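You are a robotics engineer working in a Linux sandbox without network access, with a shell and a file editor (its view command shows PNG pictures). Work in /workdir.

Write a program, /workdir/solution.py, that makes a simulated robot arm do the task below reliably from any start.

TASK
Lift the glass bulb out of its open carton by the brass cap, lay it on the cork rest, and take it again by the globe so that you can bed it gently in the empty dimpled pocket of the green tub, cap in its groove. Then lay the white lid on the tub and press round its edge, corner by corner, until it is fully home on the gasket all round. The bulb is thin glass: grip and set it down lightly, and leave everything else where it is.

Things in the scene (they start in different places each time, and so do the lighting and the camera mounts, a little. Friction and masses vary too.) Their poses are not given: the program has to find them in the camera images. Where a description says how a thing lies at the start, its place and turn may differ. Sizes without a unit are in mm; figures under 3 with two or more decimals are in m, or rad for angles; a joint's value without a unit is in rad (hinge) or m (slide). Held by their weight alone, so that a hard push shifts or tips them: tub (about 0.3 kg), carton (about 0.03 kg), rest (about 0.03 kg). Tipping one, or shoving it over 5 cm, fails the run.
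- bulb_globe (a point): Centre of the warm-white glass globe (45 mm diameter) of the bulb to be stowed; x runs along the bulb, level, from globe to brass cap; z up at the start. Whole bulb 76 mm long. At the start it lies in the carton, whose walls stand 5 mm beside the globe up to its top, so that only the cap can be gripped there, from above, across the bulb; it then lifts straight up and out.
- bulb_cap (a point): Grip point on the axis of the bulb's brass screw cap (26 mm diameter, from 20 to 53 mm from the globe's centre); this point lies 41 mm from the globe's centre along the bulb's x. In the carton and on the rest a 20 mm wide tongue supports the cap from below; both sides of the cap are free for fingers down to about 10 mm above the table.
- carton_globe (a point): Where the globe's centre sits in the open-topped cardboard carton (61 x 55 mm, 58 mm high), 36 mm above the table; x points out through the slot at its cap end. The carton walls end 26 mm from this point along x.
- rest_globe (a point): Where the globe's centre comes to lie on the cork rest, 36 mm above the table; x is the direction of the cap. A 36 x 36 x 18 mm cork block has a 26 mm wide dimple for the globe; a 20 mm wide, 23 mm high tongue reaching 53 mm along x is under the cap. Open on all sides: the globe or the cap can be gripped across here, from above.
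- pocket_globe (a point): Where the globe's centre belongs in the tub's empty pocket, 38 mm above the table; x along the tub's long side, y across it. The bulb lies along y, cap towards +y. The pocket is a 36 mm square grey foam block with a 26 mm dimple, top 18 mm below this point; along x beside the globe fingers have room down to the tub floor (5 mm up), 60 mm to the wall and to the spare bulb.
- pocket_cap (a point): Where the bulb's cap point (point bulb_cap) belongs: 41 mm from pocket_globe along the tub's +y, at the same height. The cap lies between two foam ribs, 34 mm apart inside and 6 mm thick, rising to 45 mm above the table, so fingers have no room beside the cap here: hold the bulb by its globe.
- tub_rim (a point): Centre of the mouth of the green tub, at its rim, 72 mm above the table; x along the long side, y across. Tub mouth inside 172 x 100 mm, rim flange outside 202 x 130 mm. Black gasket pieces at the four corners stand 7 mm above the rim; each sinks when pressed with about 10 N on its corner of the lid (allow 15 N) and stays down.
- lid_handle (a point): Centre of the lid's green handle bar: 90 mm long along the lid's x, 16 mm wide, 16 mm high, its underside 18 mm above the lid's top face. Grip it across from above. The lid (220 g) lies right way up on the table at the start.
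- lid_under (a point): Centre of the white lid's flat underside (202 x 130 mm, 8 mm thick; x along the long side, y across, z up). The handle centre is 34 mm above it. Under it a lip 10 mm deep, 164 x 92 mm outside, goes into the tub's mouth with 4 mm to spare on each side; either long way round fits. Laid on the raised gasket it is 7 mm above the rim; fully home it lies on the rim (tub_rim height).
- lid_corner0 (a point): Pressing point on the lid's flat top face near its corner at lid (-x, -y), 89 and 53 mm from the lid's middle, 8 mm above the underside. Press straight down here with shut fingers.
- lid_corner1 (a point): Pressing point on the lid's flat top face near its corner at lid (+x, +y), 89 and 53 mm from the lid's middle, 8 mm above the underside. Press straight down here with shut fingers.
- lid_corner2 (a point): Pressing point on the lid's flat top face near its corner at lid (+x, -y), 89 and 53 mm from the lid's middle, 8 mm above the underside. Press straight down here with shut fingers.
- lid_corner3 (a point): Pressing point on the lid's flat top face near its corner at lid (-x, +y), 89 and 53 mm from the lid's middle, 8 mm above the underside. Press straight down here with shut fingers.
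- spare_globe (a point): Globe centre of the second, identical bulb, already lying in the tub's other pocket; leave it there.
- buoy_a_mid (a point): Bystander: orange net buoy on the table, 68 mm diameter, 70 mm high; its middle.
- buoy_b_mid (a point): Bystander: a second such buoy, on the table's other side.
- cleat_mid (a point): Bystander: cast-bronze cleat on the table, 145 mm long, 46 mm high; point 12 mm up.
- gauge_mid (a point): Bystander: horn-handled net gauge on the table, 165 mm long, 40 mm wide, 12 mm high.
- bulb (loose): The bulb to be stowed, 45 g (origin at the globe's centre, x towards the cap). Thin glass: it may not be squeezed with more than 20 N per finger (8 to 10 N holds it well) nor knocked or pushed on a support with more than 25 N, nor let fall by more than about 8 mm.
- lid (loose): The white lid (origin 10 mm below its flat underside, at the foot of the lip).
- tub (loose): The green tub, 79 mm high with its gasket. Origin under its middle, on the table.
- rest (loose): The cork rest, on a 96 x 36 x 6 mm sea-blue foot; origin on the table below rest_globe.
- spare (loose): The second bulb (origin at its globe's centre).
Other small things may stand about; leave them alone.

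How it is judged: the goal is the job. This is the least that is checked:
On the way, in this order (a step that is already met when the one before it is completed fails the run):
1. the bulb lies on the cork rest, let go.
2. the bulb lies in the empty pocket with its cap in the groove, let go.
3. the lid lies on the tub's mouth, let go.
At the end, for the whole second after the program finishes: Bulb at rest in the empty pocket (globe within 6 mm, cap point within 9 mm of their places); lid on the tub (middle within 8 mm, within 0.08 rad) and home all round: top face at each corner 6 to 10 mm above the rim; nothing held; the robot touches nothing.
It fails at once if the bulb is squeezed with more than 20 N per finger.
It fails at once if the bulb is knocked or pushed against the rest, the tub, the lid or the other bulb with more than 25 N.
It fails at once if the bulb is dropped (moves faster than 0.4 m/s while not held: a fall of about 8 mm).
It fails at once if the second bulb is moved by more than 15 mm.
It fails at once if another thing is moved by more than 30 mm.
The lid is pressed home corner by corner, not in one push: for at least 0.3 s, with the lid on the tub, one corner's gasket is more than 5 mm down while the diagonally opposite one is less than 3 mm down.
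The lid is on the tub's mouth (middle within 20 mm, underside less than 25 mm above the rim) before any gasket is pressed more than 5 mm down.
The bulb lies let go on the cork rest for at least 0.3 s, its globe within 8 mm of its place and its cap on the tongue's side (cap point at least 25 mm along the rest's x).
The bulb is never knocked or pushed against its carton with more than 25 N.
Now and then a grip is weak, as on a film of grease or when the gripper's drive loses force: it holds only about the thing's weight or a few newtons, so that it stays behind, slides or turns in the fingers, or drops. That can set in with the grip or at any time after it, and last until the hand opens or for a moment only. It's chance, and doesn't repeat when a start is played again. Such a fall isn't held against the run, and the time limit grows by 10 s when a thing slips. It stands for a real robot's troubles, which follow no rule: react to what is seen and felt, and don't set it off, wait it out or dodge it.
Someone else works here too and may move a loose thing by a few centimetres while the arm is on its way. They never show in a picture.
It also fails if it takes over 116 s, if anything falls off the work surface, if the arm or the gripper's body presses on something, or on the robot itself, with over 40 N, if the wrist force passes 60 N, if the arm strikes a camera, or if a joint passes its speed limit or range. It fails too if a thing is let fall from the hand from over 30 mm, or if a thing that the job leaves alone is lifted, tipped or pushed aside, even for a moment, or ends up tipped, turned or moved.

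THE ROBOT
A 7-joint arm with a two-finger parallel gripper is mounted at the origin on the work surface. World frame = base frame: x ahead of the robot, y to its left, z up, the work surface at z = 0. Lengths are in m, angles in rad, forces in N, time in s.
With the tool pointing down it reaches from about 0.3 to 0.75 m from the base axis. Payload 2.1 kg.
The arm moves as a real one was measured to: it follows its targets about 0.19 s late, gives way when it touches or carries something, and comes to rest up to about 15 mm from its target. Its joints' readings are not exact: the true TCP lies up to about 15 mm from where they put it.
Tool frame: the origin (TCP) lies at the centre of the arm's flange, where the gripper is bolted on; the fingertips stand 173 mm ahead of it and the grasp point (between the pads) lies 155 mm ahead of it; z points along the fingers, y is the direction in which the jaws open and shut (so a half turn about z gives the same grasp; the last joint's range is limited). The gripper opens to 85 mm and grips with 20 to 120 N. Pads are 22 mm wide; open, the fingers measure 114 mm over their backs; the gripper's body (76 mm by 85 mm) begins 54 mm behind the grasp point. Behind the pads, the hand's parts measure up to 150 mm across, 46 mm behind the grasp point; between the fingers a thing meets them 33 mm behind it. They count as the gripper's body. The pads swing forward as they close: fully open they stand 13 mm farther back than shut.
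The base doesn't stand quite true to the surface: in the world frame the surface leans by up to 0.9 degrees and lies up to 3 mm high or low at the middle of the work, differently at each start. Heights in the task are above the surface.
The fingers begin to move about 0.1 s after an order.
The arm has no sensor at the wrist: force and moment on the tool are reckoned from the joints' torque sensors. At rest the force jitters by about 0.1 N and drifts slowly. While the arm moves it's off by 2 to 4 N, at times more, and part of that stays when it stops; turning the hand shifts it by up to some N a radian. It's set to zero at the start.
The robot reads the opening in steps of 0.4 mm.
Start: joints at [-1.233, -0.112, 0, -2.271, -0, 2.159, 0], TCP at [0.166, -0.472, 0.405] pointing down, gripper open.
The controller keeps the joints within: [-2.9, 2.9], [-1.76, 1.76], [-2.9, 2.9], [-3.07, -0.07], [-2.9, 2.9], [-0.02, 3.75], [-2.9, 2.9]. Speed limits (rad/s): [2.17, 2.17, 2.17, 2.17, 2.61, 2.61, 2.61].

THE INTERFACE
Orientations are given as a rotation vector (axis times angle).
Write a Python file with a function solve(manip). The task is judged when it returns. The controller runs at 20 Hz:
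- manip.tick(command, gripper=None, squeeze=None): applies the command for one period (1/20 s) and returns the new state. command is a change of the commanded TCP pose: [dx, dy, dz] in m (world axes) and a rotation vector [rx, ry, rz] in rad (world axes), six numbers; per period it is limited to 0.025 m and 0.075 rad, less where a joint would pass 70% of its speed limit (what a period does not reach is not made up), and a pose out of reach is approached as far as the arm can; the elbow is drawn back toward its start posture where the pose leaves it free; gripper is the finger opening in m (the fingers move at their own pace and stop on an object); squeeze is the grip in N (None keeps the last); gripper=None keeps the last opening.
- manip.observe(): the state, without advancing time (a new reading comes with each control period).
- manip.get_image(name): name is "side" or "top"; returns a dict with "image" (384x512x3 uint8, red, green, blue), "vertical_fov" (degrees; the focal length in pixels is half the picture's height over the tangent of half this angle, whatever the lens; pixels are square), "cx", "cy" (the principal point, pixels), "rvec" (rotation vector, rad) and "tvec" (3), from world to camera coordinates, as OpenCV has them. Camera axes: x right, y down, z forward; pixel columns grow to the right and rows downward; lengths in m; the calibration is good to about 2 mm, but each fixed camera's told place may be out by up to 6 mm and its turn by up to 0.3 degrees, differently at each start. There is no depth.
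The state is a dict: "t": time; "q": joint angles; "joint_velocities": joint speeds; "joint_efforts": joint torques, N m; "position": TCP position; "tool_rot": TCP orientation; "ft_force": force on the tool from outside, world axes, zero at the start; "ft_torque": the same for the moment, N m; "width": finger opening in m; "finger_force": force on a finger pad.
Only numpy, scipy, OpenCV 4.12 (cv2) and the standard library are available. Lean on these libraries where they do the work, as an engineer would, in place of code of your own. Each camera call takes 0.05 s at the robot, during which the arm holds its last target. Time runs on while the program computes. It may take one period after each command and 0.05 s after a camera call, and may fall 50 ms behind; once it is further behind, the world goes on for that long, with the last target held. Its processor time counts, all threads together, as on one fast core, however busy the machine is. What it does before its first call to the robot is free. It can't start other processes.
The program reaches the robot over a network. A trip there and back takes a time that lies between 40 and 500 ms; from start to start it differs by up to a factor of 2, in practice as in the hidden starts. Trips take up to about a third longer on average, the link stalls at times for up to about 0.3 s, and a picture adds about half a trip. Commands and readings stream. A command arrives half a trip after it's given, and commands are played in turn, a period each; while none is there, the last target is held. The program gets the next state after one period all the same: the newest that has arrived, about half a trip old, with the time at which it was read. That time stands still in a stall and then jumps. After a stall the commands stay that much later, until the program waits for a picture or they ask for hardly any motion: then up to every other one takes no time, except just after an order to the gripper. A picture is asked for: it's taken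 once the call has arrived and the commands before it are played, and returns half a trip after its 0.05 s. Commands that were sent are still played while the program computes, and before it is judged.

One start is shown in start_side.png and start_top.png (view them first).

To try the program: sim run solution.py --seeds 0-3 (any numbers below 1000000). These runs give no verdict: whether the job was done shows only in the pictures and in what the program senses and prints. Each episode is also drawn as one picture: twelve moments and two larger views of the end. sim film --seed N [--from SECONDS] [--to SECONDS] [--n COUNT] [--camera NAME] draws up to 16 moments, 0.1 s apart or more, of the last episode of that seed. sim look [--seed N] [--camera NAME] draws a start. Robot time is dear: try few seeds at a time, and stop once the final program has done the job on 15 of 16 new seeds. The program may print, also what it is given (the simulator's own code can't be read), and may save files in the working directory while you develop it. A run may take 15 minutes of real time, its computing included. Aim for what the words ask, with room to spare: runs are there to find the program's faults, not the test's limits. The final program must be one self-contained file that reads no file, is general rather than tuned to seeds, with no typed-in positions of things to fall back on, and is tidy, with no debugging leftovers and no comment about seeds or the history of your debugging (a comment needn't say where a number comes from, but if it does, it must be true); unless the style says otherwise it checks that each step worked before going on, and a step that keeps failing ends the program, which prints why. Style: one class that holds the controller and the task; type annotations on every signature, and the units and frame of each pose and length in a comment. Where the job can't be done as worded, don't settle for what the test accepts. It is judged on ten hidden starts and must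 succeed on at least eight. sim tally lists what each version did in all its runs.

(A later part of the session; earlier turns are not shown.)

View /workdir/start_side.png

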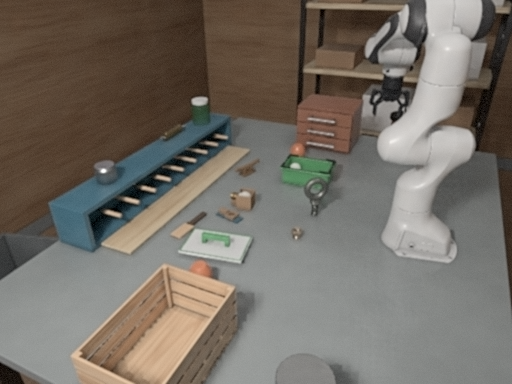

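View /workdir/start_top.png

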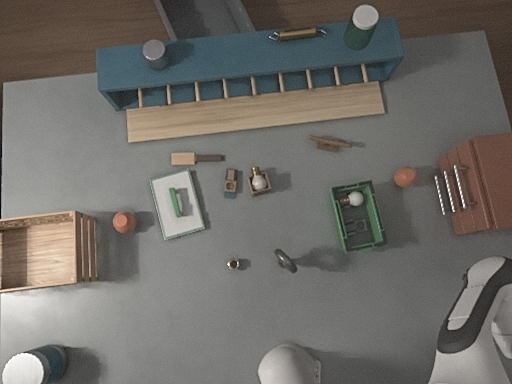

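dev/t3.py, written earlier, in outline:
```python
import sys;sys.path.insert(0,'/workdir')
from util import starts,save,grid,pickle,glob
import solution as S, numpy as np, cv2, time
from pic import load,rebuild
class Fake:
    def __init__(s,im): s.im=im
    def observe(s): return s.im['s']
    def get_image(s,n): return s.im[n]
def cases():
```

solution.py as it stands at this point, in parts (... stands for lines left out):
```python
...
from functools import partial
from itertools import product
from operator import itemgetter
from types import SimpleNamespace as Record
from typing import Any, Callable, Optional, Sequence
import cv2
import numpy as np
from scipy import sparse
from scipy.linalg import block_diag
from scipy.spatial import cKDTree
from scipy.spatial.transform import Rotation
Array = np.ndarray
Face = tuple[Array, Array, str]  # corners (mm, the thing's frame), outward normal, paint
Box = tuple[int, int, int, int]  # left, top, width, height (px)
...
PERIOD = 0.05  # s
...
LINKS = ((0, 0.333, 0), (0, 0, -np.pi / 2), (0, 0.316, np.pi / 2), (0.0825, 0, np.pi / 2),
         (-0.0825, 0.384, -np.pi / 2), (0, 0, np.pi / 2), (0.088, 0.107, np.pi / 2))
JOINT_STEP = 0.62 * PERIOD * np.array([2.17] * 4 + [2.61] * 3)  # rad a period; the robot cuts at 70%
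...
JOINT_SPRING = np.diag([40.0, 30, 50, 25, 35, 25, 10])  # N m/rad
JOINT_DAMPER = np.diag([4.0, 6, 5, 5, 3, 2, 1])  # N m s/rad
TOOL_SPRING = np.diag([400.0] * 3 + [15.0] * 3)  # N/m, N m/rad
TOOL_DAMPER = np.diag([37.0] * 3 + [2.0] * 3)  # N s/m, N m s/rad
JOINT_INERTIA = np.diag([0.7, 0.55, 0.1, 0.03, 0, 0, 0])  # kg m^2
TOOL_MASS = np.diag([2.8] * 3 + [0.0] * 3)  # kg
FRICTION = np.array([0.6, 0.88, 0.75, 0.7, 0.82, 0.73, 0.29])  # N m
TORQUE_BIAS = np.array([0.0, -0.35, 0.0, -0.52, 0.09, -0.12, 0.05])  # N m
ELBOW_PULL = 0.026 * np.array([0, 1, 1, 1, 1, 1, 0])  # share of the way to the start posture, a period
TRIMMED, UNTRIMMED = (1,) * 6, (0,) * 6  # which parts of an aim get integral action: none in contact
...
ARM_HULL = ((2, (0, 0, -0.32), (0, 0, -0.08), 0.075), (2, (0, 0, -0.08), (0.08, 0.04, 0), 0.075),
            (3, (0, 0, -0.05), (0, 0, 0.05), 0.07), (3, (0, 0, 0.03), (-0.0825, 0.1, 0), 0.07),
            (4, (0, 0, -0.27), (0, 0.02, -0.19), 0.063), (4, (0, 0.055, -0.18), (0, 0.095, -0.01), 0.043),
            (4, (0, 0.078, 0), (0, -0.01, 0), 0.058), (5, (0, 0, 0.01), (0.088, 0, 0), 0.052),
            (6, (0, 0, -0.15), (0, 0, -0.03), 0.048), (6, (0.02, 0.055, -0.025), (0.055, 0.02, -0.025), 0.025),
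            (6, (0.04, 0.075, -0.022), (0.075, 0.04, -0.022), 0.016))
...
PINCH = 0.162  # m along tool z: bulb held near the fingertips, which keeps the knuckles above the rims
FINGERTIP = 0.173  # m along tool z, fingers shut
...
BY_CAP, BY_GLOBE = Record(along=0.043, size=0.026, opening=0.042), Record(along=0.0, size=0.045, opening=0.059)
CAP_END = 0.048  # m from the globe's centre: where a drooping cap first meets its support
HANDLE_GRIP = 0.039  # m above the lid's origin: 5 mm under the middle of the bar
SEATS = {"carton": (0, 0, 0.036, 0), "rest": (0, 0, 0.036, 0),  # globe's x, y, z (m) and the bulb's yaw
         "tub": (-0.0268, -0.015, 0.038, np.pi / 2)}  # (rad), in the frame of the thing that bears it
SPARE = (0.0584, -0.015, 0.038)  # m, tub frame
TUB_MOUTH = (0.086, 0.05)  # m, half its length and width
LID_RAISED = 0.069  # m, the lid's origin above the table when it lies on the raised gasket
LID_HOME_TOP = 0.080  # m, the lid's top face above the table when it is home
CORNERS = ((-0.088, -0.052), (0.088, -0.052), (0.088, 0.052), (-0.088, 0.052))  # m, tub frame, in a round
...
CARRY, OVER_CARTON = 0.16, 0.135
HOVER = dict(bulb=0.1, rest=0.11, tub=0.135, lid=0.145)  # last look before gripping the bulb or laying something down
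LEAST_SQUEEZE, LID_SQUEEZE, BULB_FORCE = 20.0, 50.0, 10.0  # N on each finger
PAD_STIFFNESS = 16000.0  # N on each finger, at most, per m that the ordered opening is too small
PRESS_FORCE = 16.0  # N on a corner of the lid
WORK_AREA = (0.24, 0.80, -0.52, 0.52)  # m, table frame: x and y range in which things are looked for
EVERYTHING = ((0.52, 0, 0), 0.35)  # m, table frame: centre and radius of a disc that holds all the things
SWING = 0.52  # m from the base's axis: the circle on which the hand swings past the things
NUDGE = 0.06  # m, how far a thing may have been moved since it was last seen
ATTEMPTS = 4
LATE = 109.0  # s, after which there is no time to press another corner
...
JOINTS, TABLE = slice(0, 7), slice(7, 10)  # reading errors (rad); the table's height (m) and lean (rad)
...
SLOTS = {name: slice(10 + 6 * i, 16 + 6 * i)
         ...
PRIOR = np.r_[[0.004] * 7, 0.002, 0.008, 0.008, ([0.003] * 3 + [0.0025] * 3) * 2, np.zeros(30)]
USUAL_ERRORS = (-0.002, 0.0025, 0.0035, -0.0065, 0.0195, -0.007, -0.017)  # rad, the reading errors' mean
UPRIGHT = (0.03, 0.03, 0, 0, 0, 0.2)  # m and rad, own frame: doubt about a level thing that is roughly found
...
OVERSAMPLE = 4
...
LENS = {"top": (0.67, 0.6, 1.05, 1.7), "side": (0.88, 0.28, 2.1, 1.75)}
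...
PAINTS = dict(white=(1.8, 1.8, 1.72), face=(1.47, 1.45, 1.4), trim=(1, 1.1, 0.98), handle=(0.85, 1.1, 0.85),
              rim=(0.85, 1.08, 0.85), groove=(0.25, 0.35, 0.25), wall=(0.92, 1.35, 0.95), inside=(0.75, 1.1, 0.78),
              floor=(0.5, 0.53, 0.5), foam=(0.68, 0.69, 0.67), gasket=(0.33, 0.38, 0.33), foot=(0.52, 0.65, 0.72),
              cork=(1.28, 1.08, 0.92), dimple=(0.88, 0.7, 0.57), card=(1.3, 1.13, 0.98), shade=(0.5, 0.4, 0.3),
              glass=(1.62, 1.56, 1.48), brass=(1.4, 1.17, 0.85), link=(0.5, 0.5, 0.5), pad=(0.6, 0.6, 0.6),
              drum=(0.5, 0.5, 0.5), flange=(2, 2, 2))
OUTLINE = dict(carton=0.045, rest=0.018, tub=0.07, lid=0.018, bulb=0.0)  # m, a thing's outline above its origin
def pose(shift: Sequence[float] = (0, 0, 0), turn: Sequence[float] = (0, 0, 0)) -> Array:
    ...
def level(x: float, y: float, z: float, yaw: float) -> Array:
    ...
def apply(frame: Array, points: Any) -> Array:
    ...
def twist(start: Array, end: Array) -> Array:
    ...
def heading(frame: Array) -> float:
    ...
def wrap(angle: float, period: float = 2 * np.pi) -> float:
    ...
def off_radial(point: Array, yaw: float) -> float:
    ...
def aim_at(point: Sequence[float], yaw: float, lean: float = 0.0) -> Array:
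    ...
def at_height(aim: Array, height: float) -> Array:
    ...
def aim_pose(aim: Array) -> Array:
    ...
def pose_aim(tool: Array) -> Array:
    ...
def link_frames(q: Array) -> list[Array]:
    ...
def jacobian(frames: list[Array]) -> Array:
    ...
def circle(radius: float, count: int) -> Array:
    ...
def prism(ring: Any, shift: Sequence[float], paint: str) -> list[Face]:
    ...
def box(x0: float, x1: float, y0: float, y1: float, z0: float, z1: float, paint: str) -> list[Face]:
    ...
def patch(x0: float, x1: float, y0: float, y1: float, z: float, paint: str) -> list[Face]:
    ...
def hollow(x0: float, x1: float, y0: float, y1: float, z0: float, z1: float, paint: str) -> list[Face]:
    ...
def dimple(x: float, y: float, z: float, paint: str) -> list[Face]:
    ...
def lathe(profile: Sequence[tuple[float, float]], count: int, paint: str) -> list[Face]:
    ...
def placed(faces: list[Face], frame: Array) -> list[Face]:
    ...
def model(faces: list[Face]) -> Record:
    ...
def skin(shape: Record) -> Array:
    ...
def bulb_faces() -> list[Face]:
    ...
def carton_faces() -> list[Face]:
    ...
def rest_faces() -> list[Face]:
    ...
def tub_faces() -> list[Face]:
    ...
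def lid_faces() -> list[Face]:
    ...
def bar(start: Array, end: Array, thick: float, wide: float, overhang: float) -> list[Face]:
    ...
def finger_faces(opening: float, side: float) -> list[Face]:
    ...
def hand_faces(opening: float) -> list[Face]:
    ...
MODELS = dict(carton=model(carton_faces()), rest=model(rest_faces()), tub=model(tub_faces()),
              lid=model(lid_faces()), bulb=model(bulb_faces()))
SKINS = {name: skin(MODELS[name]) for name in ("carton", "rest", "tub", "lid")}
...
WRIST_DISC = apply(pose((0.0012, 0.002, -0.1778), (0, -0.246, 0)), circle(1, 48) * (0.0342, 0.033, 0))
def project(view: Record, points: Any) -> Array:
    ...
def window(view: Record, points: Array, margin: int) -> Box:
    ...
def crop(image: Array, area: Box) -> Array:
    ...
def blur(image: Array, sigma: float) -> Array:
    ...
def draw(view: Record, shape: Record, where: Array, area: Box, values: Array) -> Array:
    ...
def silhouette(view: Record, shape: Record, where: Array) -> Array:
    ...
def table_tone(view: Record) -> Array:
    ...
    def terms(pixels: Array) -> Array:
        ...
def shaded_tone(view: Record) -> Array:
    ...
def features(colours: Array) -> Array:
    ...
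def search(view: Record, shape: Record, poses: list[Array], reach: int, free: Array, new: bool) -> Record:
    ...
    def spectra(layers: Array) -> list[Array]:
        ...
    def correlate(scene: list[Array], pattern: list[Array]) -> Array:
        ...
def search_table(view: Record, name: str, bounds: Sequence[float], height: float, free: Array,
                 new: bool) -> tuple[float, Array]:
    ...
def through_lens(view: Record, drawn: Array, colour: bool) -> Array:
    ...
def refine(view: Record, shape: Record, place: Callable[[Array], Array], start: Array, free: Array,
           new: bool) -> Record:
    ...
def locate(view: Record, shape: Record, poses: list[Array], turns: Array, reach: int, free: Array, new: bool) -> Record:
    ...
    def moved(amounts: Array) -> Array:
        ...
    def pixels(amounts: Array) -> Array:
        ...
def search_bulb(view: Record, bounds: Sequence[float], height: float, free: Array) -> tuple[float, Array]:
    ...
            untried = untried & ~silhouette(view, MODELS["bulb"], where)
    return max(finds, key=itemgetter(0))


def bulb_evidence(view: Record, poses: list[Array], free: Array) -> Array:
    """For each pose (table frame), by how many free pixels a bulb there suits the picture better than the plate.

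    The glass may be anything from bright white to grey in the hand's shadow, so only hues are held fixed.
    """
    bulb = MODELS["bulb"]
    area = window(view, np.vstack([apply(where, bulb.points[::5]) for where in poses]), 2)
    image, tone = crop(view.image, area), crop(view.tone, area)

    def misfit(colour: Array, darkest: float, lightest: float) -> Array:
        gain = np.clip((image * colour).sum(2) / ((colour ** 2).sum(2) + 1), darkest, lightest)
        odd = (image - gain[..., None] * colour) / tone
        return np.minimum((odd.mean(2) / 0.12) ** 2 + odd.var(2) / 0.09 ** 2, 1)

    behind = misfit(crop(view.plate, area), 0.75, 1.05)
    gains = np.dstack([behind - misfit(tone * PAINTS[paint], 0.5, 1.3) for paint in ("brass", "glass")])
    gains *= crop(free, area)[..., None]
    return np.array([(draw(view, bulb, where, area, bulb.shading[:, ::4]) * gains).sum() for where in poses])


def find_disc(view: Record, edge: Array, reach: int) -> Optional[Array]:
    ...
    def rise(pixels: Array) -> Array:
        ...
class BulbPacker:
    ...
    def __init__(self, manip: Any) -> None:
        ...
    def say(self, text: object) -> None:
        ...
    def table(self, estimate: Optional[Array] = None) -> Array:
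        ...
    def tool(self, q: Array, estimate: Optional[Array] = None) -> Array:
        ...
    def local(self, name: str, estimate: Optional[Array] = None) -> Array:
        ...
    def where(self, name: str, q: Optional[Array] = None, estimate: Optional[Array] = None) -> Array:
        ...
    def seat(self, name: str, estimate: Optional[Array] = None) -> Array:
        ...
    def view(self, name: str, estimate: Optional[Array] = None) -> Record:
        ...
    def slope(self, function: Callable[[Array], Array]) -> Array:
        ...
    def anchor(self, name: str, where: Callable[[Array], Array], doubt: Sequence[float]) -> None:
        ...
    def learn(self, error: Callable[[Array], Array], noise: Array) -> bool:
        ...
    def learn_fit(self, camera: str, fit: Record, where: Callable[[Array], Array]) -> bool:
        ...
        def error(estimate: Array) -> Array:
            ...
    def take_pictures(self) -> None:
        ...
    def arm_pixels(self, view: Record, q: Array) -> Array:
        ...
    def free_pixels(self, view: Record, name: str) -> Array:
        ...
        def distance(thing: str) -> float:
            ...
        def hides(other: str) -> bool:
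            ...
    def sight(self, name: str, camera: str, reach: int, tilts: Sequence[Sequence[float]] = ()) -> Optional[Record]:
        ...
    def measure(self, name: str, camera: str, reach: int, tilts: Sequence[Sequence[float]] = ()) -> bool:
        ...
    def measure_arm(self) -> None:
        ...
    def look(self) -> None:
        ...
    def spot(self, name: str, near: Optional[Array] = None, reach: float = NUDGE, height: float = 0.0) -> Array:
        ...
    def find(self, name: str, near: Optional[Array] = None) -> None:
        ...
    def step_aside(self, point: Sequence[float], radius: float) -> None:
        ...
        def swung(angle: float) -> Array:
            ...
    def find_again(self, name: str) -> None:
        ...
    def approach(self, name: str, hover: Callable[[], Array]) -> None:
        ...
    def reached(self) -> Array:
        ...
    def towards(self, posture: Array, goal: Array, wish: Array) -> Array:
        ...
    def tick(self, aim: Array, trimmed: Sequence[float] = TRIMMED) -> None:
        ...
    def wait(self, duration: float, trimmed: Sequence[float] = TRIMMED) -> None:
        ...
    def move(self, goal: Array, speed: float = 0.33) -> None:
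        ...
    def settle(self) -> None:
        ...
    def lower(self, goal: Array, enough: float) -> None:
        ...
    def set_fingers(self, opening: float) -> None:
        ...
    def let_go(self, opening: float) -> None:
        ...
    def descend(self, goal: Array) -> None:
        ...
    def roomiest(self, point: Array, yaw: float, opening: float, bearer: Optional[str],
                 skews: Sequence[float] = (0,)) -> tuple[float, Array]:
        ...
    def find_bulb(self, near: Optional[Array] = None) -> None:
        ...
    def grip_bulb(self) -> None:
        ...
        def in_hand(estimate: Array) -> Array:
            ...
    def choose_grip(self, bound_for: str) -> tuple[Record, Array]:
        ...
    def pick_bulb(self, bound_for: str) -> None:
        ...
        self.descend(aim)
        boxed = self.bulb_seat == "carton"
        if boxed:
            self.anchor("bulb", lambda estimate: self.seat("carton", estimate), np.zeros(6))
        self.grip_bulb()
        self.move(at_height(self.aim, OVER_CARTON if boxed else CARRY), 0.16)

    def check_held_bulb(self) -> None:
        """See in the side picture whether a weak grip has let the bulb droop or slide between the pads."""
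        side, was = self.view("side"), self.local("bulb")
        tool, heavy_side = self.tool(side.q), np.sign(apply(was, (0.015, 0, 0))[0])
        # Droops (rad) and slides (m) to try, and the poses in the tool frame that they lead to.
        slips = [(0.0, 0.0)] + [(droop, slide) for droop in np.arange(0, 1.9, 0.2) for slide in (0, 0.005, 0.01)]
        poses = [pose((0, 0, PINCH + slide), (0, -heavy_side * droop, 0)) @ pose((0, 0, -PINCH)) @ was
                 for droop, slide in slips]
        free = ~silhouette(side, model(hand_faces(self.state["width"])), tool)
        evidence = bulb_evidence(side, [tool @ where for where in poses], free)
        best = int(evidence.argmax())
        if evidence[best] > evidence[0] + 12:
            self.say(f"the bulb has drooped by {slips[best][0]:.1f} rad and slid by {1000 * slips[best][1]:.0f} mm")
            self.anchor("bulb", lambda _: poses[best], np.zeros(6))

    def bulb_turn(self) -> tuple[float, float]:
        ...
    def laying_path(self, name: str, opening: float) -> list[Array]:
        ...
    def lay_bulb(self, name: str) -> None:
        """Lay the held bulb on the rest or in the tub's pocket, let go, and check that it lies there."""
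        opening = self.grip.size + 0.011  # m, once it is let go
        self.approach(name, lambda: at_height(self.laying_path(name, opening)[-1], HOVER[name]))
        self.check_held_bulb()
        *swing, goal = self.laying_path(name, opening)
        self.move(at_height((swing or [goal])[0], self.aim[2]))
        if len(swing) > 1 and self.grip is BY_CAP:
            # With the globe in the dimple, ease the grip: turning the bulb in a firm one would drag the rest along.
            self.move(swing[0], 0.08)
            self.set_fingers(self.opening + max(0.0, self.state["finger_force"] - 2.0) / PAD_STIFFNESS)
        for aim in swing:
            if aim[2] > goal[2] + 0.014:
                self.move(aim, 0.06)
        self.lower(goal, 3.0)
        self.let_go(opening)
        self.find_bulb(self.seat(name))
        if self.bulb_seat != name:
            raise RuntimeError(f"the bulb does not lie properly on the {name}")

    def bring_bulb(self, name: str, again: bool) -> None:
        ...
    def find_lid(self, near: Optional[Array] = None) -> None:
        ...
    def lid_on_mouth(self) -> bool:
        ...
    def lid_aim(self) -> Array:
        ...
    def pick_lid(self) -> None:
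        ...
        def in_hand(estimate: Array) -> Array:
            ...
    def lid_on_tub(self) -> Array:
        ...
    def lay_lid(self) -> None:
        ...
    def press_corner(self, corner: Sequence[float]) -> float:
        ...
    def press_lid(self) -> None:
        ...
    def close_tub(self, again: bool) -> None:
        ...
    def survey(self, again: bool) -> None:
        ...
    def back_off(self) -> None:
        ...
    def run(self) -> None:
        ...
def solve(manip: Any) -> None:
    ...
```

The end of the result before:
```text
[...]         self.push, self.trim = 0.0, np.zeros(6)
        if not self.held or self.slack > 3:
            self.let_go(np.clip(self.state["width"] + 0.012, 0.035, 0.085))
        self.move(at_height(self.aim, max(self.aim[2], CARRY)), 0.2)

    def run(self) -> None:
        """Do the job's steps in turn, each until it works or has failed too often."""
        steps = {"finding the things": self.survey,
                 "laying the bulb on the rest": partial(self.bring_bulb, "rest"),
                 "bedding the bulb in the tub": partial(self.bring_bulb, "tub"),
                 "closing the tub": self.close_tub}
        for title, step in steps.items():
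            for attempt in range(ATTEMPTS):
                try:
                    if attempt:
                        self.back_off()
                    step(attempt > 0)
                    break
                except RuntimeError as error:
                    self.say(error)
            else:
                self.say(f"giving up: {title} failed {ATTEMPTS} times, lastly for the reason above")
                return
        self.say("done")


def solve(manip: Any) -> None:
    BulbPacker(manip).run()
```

```bash
cd /workdir && cp solution.py dev/sol_v3.py && python - <<'E'
s=open('solution.py').read()
old='''    The glass may be anything from bright white to grey in the hand's shadow, so only hues are held fixed.
    """'''
new='''    The glass may be anything from bright white to grey in the hand's shadow, and shadows come and go on the
    plate, so only hues are held fixed.
    """'''
assert old in s; s=s.replace(old,new)
old='''    image, tone = crop(view.image, area), crop(view.tone, area)

    def misfit(colour: Array, darkest: float, lightest: float) -> Array:'''
new='''    image, tone, plate = (crop(layer, area) for layer in (view.image, view.tone, view.plate))

    def misfit(colour: Array, darkest: float, lightest: Any) -> Array:'''
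assert old in s; s=s.replace(old,new)
old='''    behind = misfit(crop(view.plate, area), 0.75, 1.05)
'''
new='''    behind = misfit(plate, 0.75, np.clip(tone.sum(2) / (plate.sum(2) + 1), 1.05, 1.8))
'''
assert old in s; s=s.replace(old,new)
old='''        free = ~silhouette(side, model(hand_faces(self.state["width"])), tool)
'''
new='''        free = ~silhouette(side, model(hand_faces(self.state["width"])), tool)
        free &= ~silhouette(side, MODELS["lid"], self.where("lid"))  # it is as white as the glass
'''
assert old in s; s=s.replace(old,new)
s=s.replace('self.state["finger_force"] - 2.0) / PAD','self.state["finger_force"] - 2.5) / PAD')
open('solution.py','w').write(s)
E
cat > dev/t10.py <<'E'
from t3 import *
import importlib.util,os
orig=S.bulb_evidence
def ev(*a):
    e=orig(*a);i=e.argmax();print('   e0 %.1f best %.1f idx %d bestdroop>=.4 %.1f'%(e[0],e[i],i,e[7:].max()),end=' ');return e
S.bulb_evidence=ev
for f in sorted(glob.glob('logs/*.pkl')):
    n=os.path.basename(f)[:-4]
    try: L=load(n);L['ev']
    except Exception as x: continue
    for e in L['ev']:
        if len(e)==4 and e[1]=='check_held_bulb':
            try:
                b=rebuild(L,e[3]);b.say=lambda t:print('**',t,end='');print(n,'%.1f'%e[0],end=' ');b.check_held_bulb();print()
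            except Exception as x: print(n,'err',repr(x))
E
cd dev && OMP_NUM_THREADS=1 python t10.py
```

```text
1113 14.6    e0 124.6 best 124.6 idx 0 bestdroop>=.4 75.7 
1508 17.9    e0 11.2 best 15.1 idx 2 bestdroop>=.4 9.3 
1508 35.3    e0 78.9 best 78.9 idx 0 bestdroop>=.4 30.7 
202 21.0    e0 134.9 best 134.9 idx 0 bestdroop>=.4 77.5 
202 41.9    e0 39.8 best 41.6 idx 4 bestdroop>=.4 37.1 
2761 20.8    e0 106.8 best 106.8 idx 0 bestdroop>=.4 68.0 
2761 41.4    e0 57.1 best 57.1 idx 0 bestdroop>=.4 36.1 
3066 24.7    e0 120.9 best 120.9 idx 0 bestdroop>=.4 91.0 
6374 22.1    e0 6.2 best 6.2 idx 0 bestdroop>=.4 -0.0 
6707 29.5    e0 91.8 best 91.8 idx 0 bestdroop>=.4 34.8 
6707 50.6    e0 62.1 best 62.1 idx 0 bestdroop>=.4 13.6 
7786 14.6    e0 121.5 best 121.5 idx 0 bestdroop>=.4 81.9 
7969 15.3    e0 0.7 best 114.4 idx 19 bestdroop>=.4 114.4 ** the bulb has drooped by 1.2 rad and slid by 0 mm
8550 13.9    e0 117.4 best 117.4 idx 0 bestdroop>=.4 72.0 
8550 33.2    e0 45.7 best 45.7 idx 0 bestdroop>=.4 24.7 
8713 16.6    e0 97.2 best 97.2 idx 0 bestdroop>=.4 56.2 
8713 36.6    e0 91.1 best 91.1 idx 0 bestdroop>=.4 51.0 
9268 30.6    e0 -18.6 best -18.6 idx 0 bestdroop>=.4 -38.2 
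9268 54.3    e0 0.1 best 0.1 idx 0 bestdroop>=.4 -13.2 
9268 72.7    e0 58.2 best 67.7 idx 2 bestdroop>=.4 47.7 
b_2761 20.1    e0 109.4 best 109.4 idx 0 bestdroop>=.4 73.6 
b_2761 40.3    e0 63.5 best 63.5 idx 0 bestdroop>=.4 44.0 
b_7786 14.8    e0 124.3 best 124.3 idx 0 bestdroop>=.4 79.3 
b_7786 33.8    e0 40.3 best 40.3 idx 0 bestdroop>=.4 16.5 
b_9268 14.9    e0 0.0 best 0.0 idx 0 bestdroop>=.4 -4.3 
b_9268 38.0    e0 37.6 best 40.4 idx 2 bestdroop>=.4 21.5 
c_2761 20.8    e0 106.8 best 106.8 idx 0 bestdroop>=.4 68.0 
c_2761 41.4    e0 57.1 best 57.1 idx 0 bestdroop>=.4 36.1 
c_3066 22.6    e0 115.9 best 115.9 idx 0 bestdroop>=.4 86.3 
c_7786 30.9    e0 31.1 best 31.1 idx 2 bestdroop>=.4 9.6 
c_7786 49.5    e0 13.9 best 13.9 idx 0 bestdroop>=.4 -5.1 
c_9268 30.6    e0 -18.6 best -18.6 idx 0 bestdroop>=.4 -38.2 
c_9268 54.3    e0 0.1 best 0.1 idx 0 bestdroop>=.4 -13.2 
c_9268 72.7    e0 58.2 best 67.7 idx 2 bestdroop>=.4 47.7 
d_1508 17.9    e0 11.2 best 15.1 idx 2 bestdroop>=.4 9.3 
d_1508 35.3    e0 78.9 best 78.9 idx 0 bestdroop>=.4 30.7 
d_3066 22.5    e0 -15.1 best 109.1 idx 29 bestdroop>=.4 109.1 ** the bulb has drooped by 1.8 rad and slid by 5 mm
d_3066 40.4    e0 33.1 best 125.3 idx 13 bestdroop>=.4 125.3 ** the bulb has drooped by 0.8 rad and slid by 0 mm
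d_3066 67.3    e0 94.6 best 94.6 idx 0 bestdroop>=.4 32.4 
d_6707 29.5    e0 91.8 best 91.8 idx 0 bestdroop>=.4 34.8 
d_6707 50.6    e0 62.1 best 62.1 idx 0 bestdroop>=.4 13.6 
d_8550 13.9    e0 117.4 best 117.4 idx 0 bestdroop>=.4 72.0 
d_8550 33.2    e0 45.7 best 45.7 idx 0 bestdroop>=.4 24.7 
e_202 21.0    e0 134.9 best 134.9 idx 0 bestdroop>=.4 77.5 
e_202 41.9    e0 39.8 best 41.6 idx 4 bestdroop>=.4 37.1 
e_7786 14.5    e0 131.7 best 131.7 idx 0 bestdroop>=.4 89.4 
e_7786 33.6    e0 40.2 best 40.2 idx 0 bestdroop>=.4 15.0 
e_8713 16.6    e0 97.2 best 97.2 idx 0 bestdroop>=.4 56.2 
e_8713 36.6    e0 91.1 best 91.1 idx 0 bestdroop>=.4 51.0 
g_1113 14.3    e0 122.1 best 122.1 idx 0 bestdroop>=.4 75.0 
g_1113 33.8    e0 40.4 best 40.4 idx 0 bestdroop>=.4 21.7 
g_3066 25.0    e0 119.8 best 119.8 idx 0 bestdroop>=.4 89.2 
g_3066 43.0    e0 104.8 best 104.8 idx 0 bestdroop>=.4 65.3 
g_7786 14.8    e0 120.7 best 120.7 idx 0 bestdroop>=.4 79.1 
g_7786 33.4    e0 37.2 best 37.2 idx 0 bestdroop>=.4 14.9 
g_7969 15.8    e0 107.1 best 107.1 idx 0 bestdroop>=.4 73.4 
g_7969 36.9    e0 42.8 best 42.8 idx 0 bestdroop>=.4 26.7 
h_7969 15.3    e0 0.7 best 114.4 idx 19 bestdroop>=.4 114.4 ** the bulb has drooped by 1.2 rad and slid by 0 mm
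```

```bash
cd /workdir && awk 'length>120' solution.py | wc -l; md5sum solution.py; sim run solution.py --seeds 108-111
```

```text
0
d0aca9bf82d698e7642211898e9bf542  solution.py
seed 108: ran (89.26 s, 2.22 s of it while the program computed)
  peaks (forces smoothed over 0.04 s; joint_speed as a share of its limit): {'wrist_N': 22.46, 'joint_speed': 0.64}; upsets: ['rest was moved 27 mm at 3.5 s']
  printed:
     17.0 s: on a second look the rest is 26 mm from where it was
     23.1 s: the bulb is set down +1.7 mm from the expected height
     26.8 s: the bulb lies 1 mm and -0.08 rad from its seat on the rest
     42.5 s: the bulb is set down +0.3 mm from the expected height
     45.9 s: the bulb lies 2 mm and -0.10 rad from its seat on the tub
     61.5 s: the lid is set down +1.2 mm from the expected height
     64.9 s: the lid lies at [ 0.1  0.5 70.2] mm and +0.002 rad in the tub's frame
     87.2 s: pressed in turn, the corners were [ 0.2  1.9  1.5 -0.7 -1.   0.9  1.  -0.7] mm above home
     87.8 s: done
seed 109: ran (83.96 s, 2.05 s of it while the program computed)
  peaks (forces smoothed over 0.04 s; joint_speed as a share of its limit): {'wrist_N': 22.37, 'joint_speed': 0.55}
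  printed:
     18.8 s: the bulb is set down +0.5 mm from the expected height
     22.3 s: the bulb lies 1 mm and +0.04 rad from its seat on the rest
     38.5 s: the bulb is set down -0.8 mm from the expected height
     41.9 s: the bulb lies 2 mm and -0.03 rad from its seat on the tub
     55.9 s: the lid is set down -0.4 mm from the expected height
     59.1 s: the lid lies at [ 0.1 -0.7 68.4] mm and -0.000 rad in the tub's frame
     81.8 s: pressed in turn, the corners were [ 0.8  0.8  0.2 -0.9 -0.5  0.  -0.3 -0.9] mm above home
     82.3 s: done
seed 110: ran (81.71 s, 2.78 s of it while the program computed)
  peaks (forces smoothed over 0.04 s; joint_speed as a share of its limit): {'wrist_N': 23.58, 'joint_speed': 0.58}
  printed:
     18.1 s: the bulb is set down +2.6 mm from the expected height
     21.6 s: the bulb lies 1 mm and +0.05 rad from its seat on the rest
     36.9 s: the bulb is set down -1.3 mm from the expected height
     40.0 s: the bulb lies 2 mm and +0.04 rad from its seat on the tub
     54.0 s: the lid is set down +1.6 mm from the expected height
     57.0 s: the lid lies at [ 3.2 -1.3 69.7] mm and +0.004 rad in the tub's frame
     79.7 s: pressed in turn, the corners were [-0.2  1.1  1.3 -0.7 -1.2  0.2  0.7 -0.7] mm above home
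     80.2 s: done
seed 111: ran (79.5 s, 2.5 s of it while the program computed)
  peaks (forces smoothed over 0.04 s; joint_speed as a share of its limit): {'wrist_N': 22.44, 'joint_speed': 0.53}
  printed:
     17.5 s: the bulb is set down +1.8 mm from the expected height
     20.8 s: the bulb lies 2 mm and +0.06 rad from its seat on the rest
     34.9 s: the bulb is set down +3.8 mm from the expected height
     38.1 s: the bulb lies 2 mm and -0.01 rad from its seat on the tub
     52.4 s: the lid is set down +1.7 mm from the expected height
     55.5 s: the lid lies at [ 1.   0.3 70.6] mm and +0.005 rad in the tub's frame
     77.5 s: pressed in turn, the corners were [ 1.7  0.5 -0.4  0.2  0.6 -0.5 -1.   0.1] mm above home
     78.0 s: done
seed 108 drawn, picture: /workdir/pics/film_68_108.png
seed 109 drawn, picture: /workdir/pics/film_68_109.png
seed 110 drawn, picture: /workdir/pics/film_68_110.png
seed 111 drawn, picture: /workdir/pics/film_68_111.png
4 run
```

View /workdir/pics/film_68_108.png

```bash
cd /workdir && sim run solution.py --seeds 112-115
```

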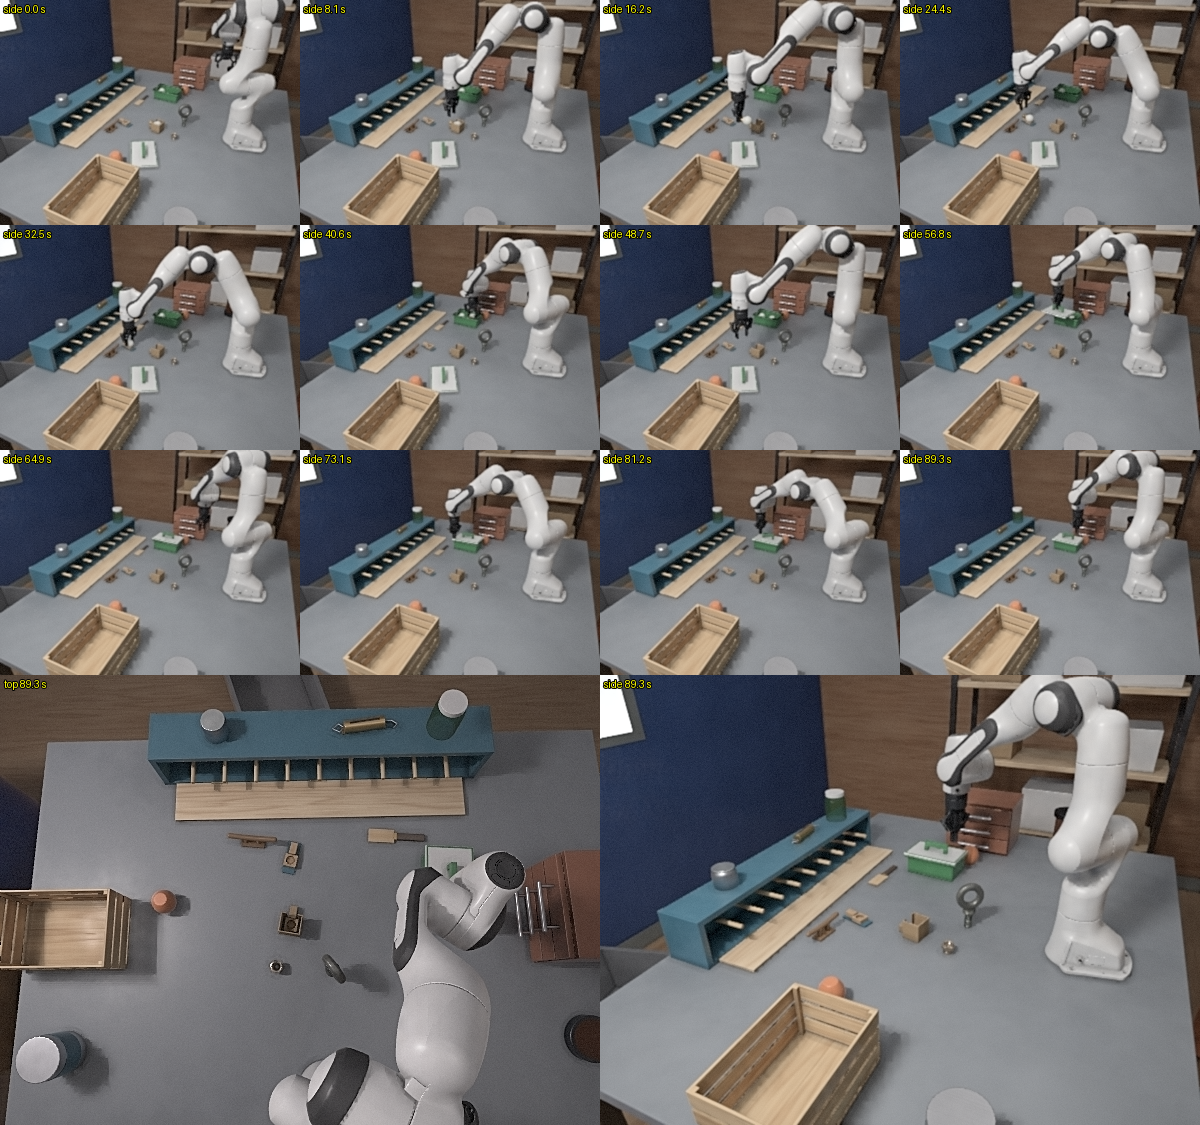

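```text
seed 112: ran (81.35 s, 1.48 s of it while the program computed)
  peaks (forces smoothed over 0.04 s; joint_speed as a share of its limit): {'wrist_N': 22.33, 'joint_speed': 0.61}
  printed:
     16.5 s: the bulb is set down +1.4 mm from the expected height
     20.0 s: the bulb lies 1 mm and -0.01 rad from its seat on the rest
     35.5 s: the bulb is set down -2.5 mm from the expected height
     39.0 s: the bulb lies 2 mm and +0.03 rad from its seat on the tub
     53.5 s: the lid is set down -0.5 mm from the expected height
     56.7 s: the lid lies at [ 0.9  1.6 68. ] mm and +0.001 rad in the tub's frame
     79.2 s: pressed in turn, the corners were [-2.9 -1.4 -2.1 -4.6 -4.4 -2.3 -2.6 -4.7] mm above home
     79.8 s: done
seed 113: ran (80.37 s, 2.27 s of it while the program computed)
  peaks (forces smoothed over 0.04 s; joint_speed as a share of its limit): {'wrist_N': 22.31, 'joint_speed': 0.52}
  printed:
     17.6 s: the bulb is set down +0.9 mm from the expected height
     20.9 s: the bulb lies 2 mm and -0.12 rad from its seat on the rest
     35.9 s: the bulb is set down +2.2 mm from the expected height
     39.2 s: the bulb lies 2 mm and -0.05 rad from its seat on the tub
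     52.9 s: the lid is set down +1.0 mm from the expected height
     55.9 s: the lid lies at [ 0.9  0.9 70. ] mm and +0.005 rad in the tub's frame
     78.3 s: pressed in turn, the corners were [ 0.9 -0.4 -1.1 -0.6 -0.4 -1.4 -1.7 -0.6] mm above home
     78.8 s: done
seed 114: ran (87.98 s, 2.06 s of it while the program computed)
  peaks (forces smoothed over 0.04 s; joint_speed as a share of its limit): {'wrist_N': 22.0, 'joint_speed': 0.55}
  printed:
     18.7 s: the bulb is set down +0.5 mm from the expected height
     22.4 s: the bulb lies 1 mm and +0.08 rad from its seat on the rest
     40.0 s: the bulb is set down -1.4 mm from the expected height
     43.5 s: the bulb lies 2 mm and +0.02 rad from its seat on the tub
     58.8 s: the lid is set down -1.5 mm from the expected height
     62.3 s: the lid lies at [ 1.1 -1.5 66.7] mm and -0.002 rad in the tub's frame
     85.7 s: pressed in turn, the corners were [-0.6  0.6 -0.1 -2.2 -1.7 -0.2 -0.6 -2.2] mm above home
     86.2 s: done
seed 115: ran (81.18 s, 2.66 s of it while the program computed)
  peaks (forces smoothed over 0.04 s; joint_speed as a share of its limit): {'wrist_N': 22.42, 'joint_speed': 0.5}
  printed:
     16.6 s: the bulb is set down -0.4 mm from the expected height
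     20.0 s: the bulb lies 1 mm and +0.08 rad from its seat on the rest
     35.6 s: the bulb is set down -0.6 mm from the expected height
     38.6 s: the bulb lies 2 mm and -0.10 rad from its seat on the tub
     53.4 s: the lid is set down +0.2 mm from the expected height
     56.5 s: the lid lies at [ 0.6 -1.6 68.8] mm and -0.001 rad in the tub's frame
     79.2 s: pressed in turn, the corners were [-0.4 -0.9 -1.2 -1.4 -1.4 -1.8 -1.8 -1.5] mm above home
     79.7 s: done
seed 112 drawn, picture: /workdir/pics/film_72_112.png
seed 113 drawn, picture: /workdir/pics/film_72_113.png
seed 114 drawn, picture: /workdir/pics/film_72_114.png
seed 115 drawn, picture: /workdir/pics/film_72_115.png
4 run
```

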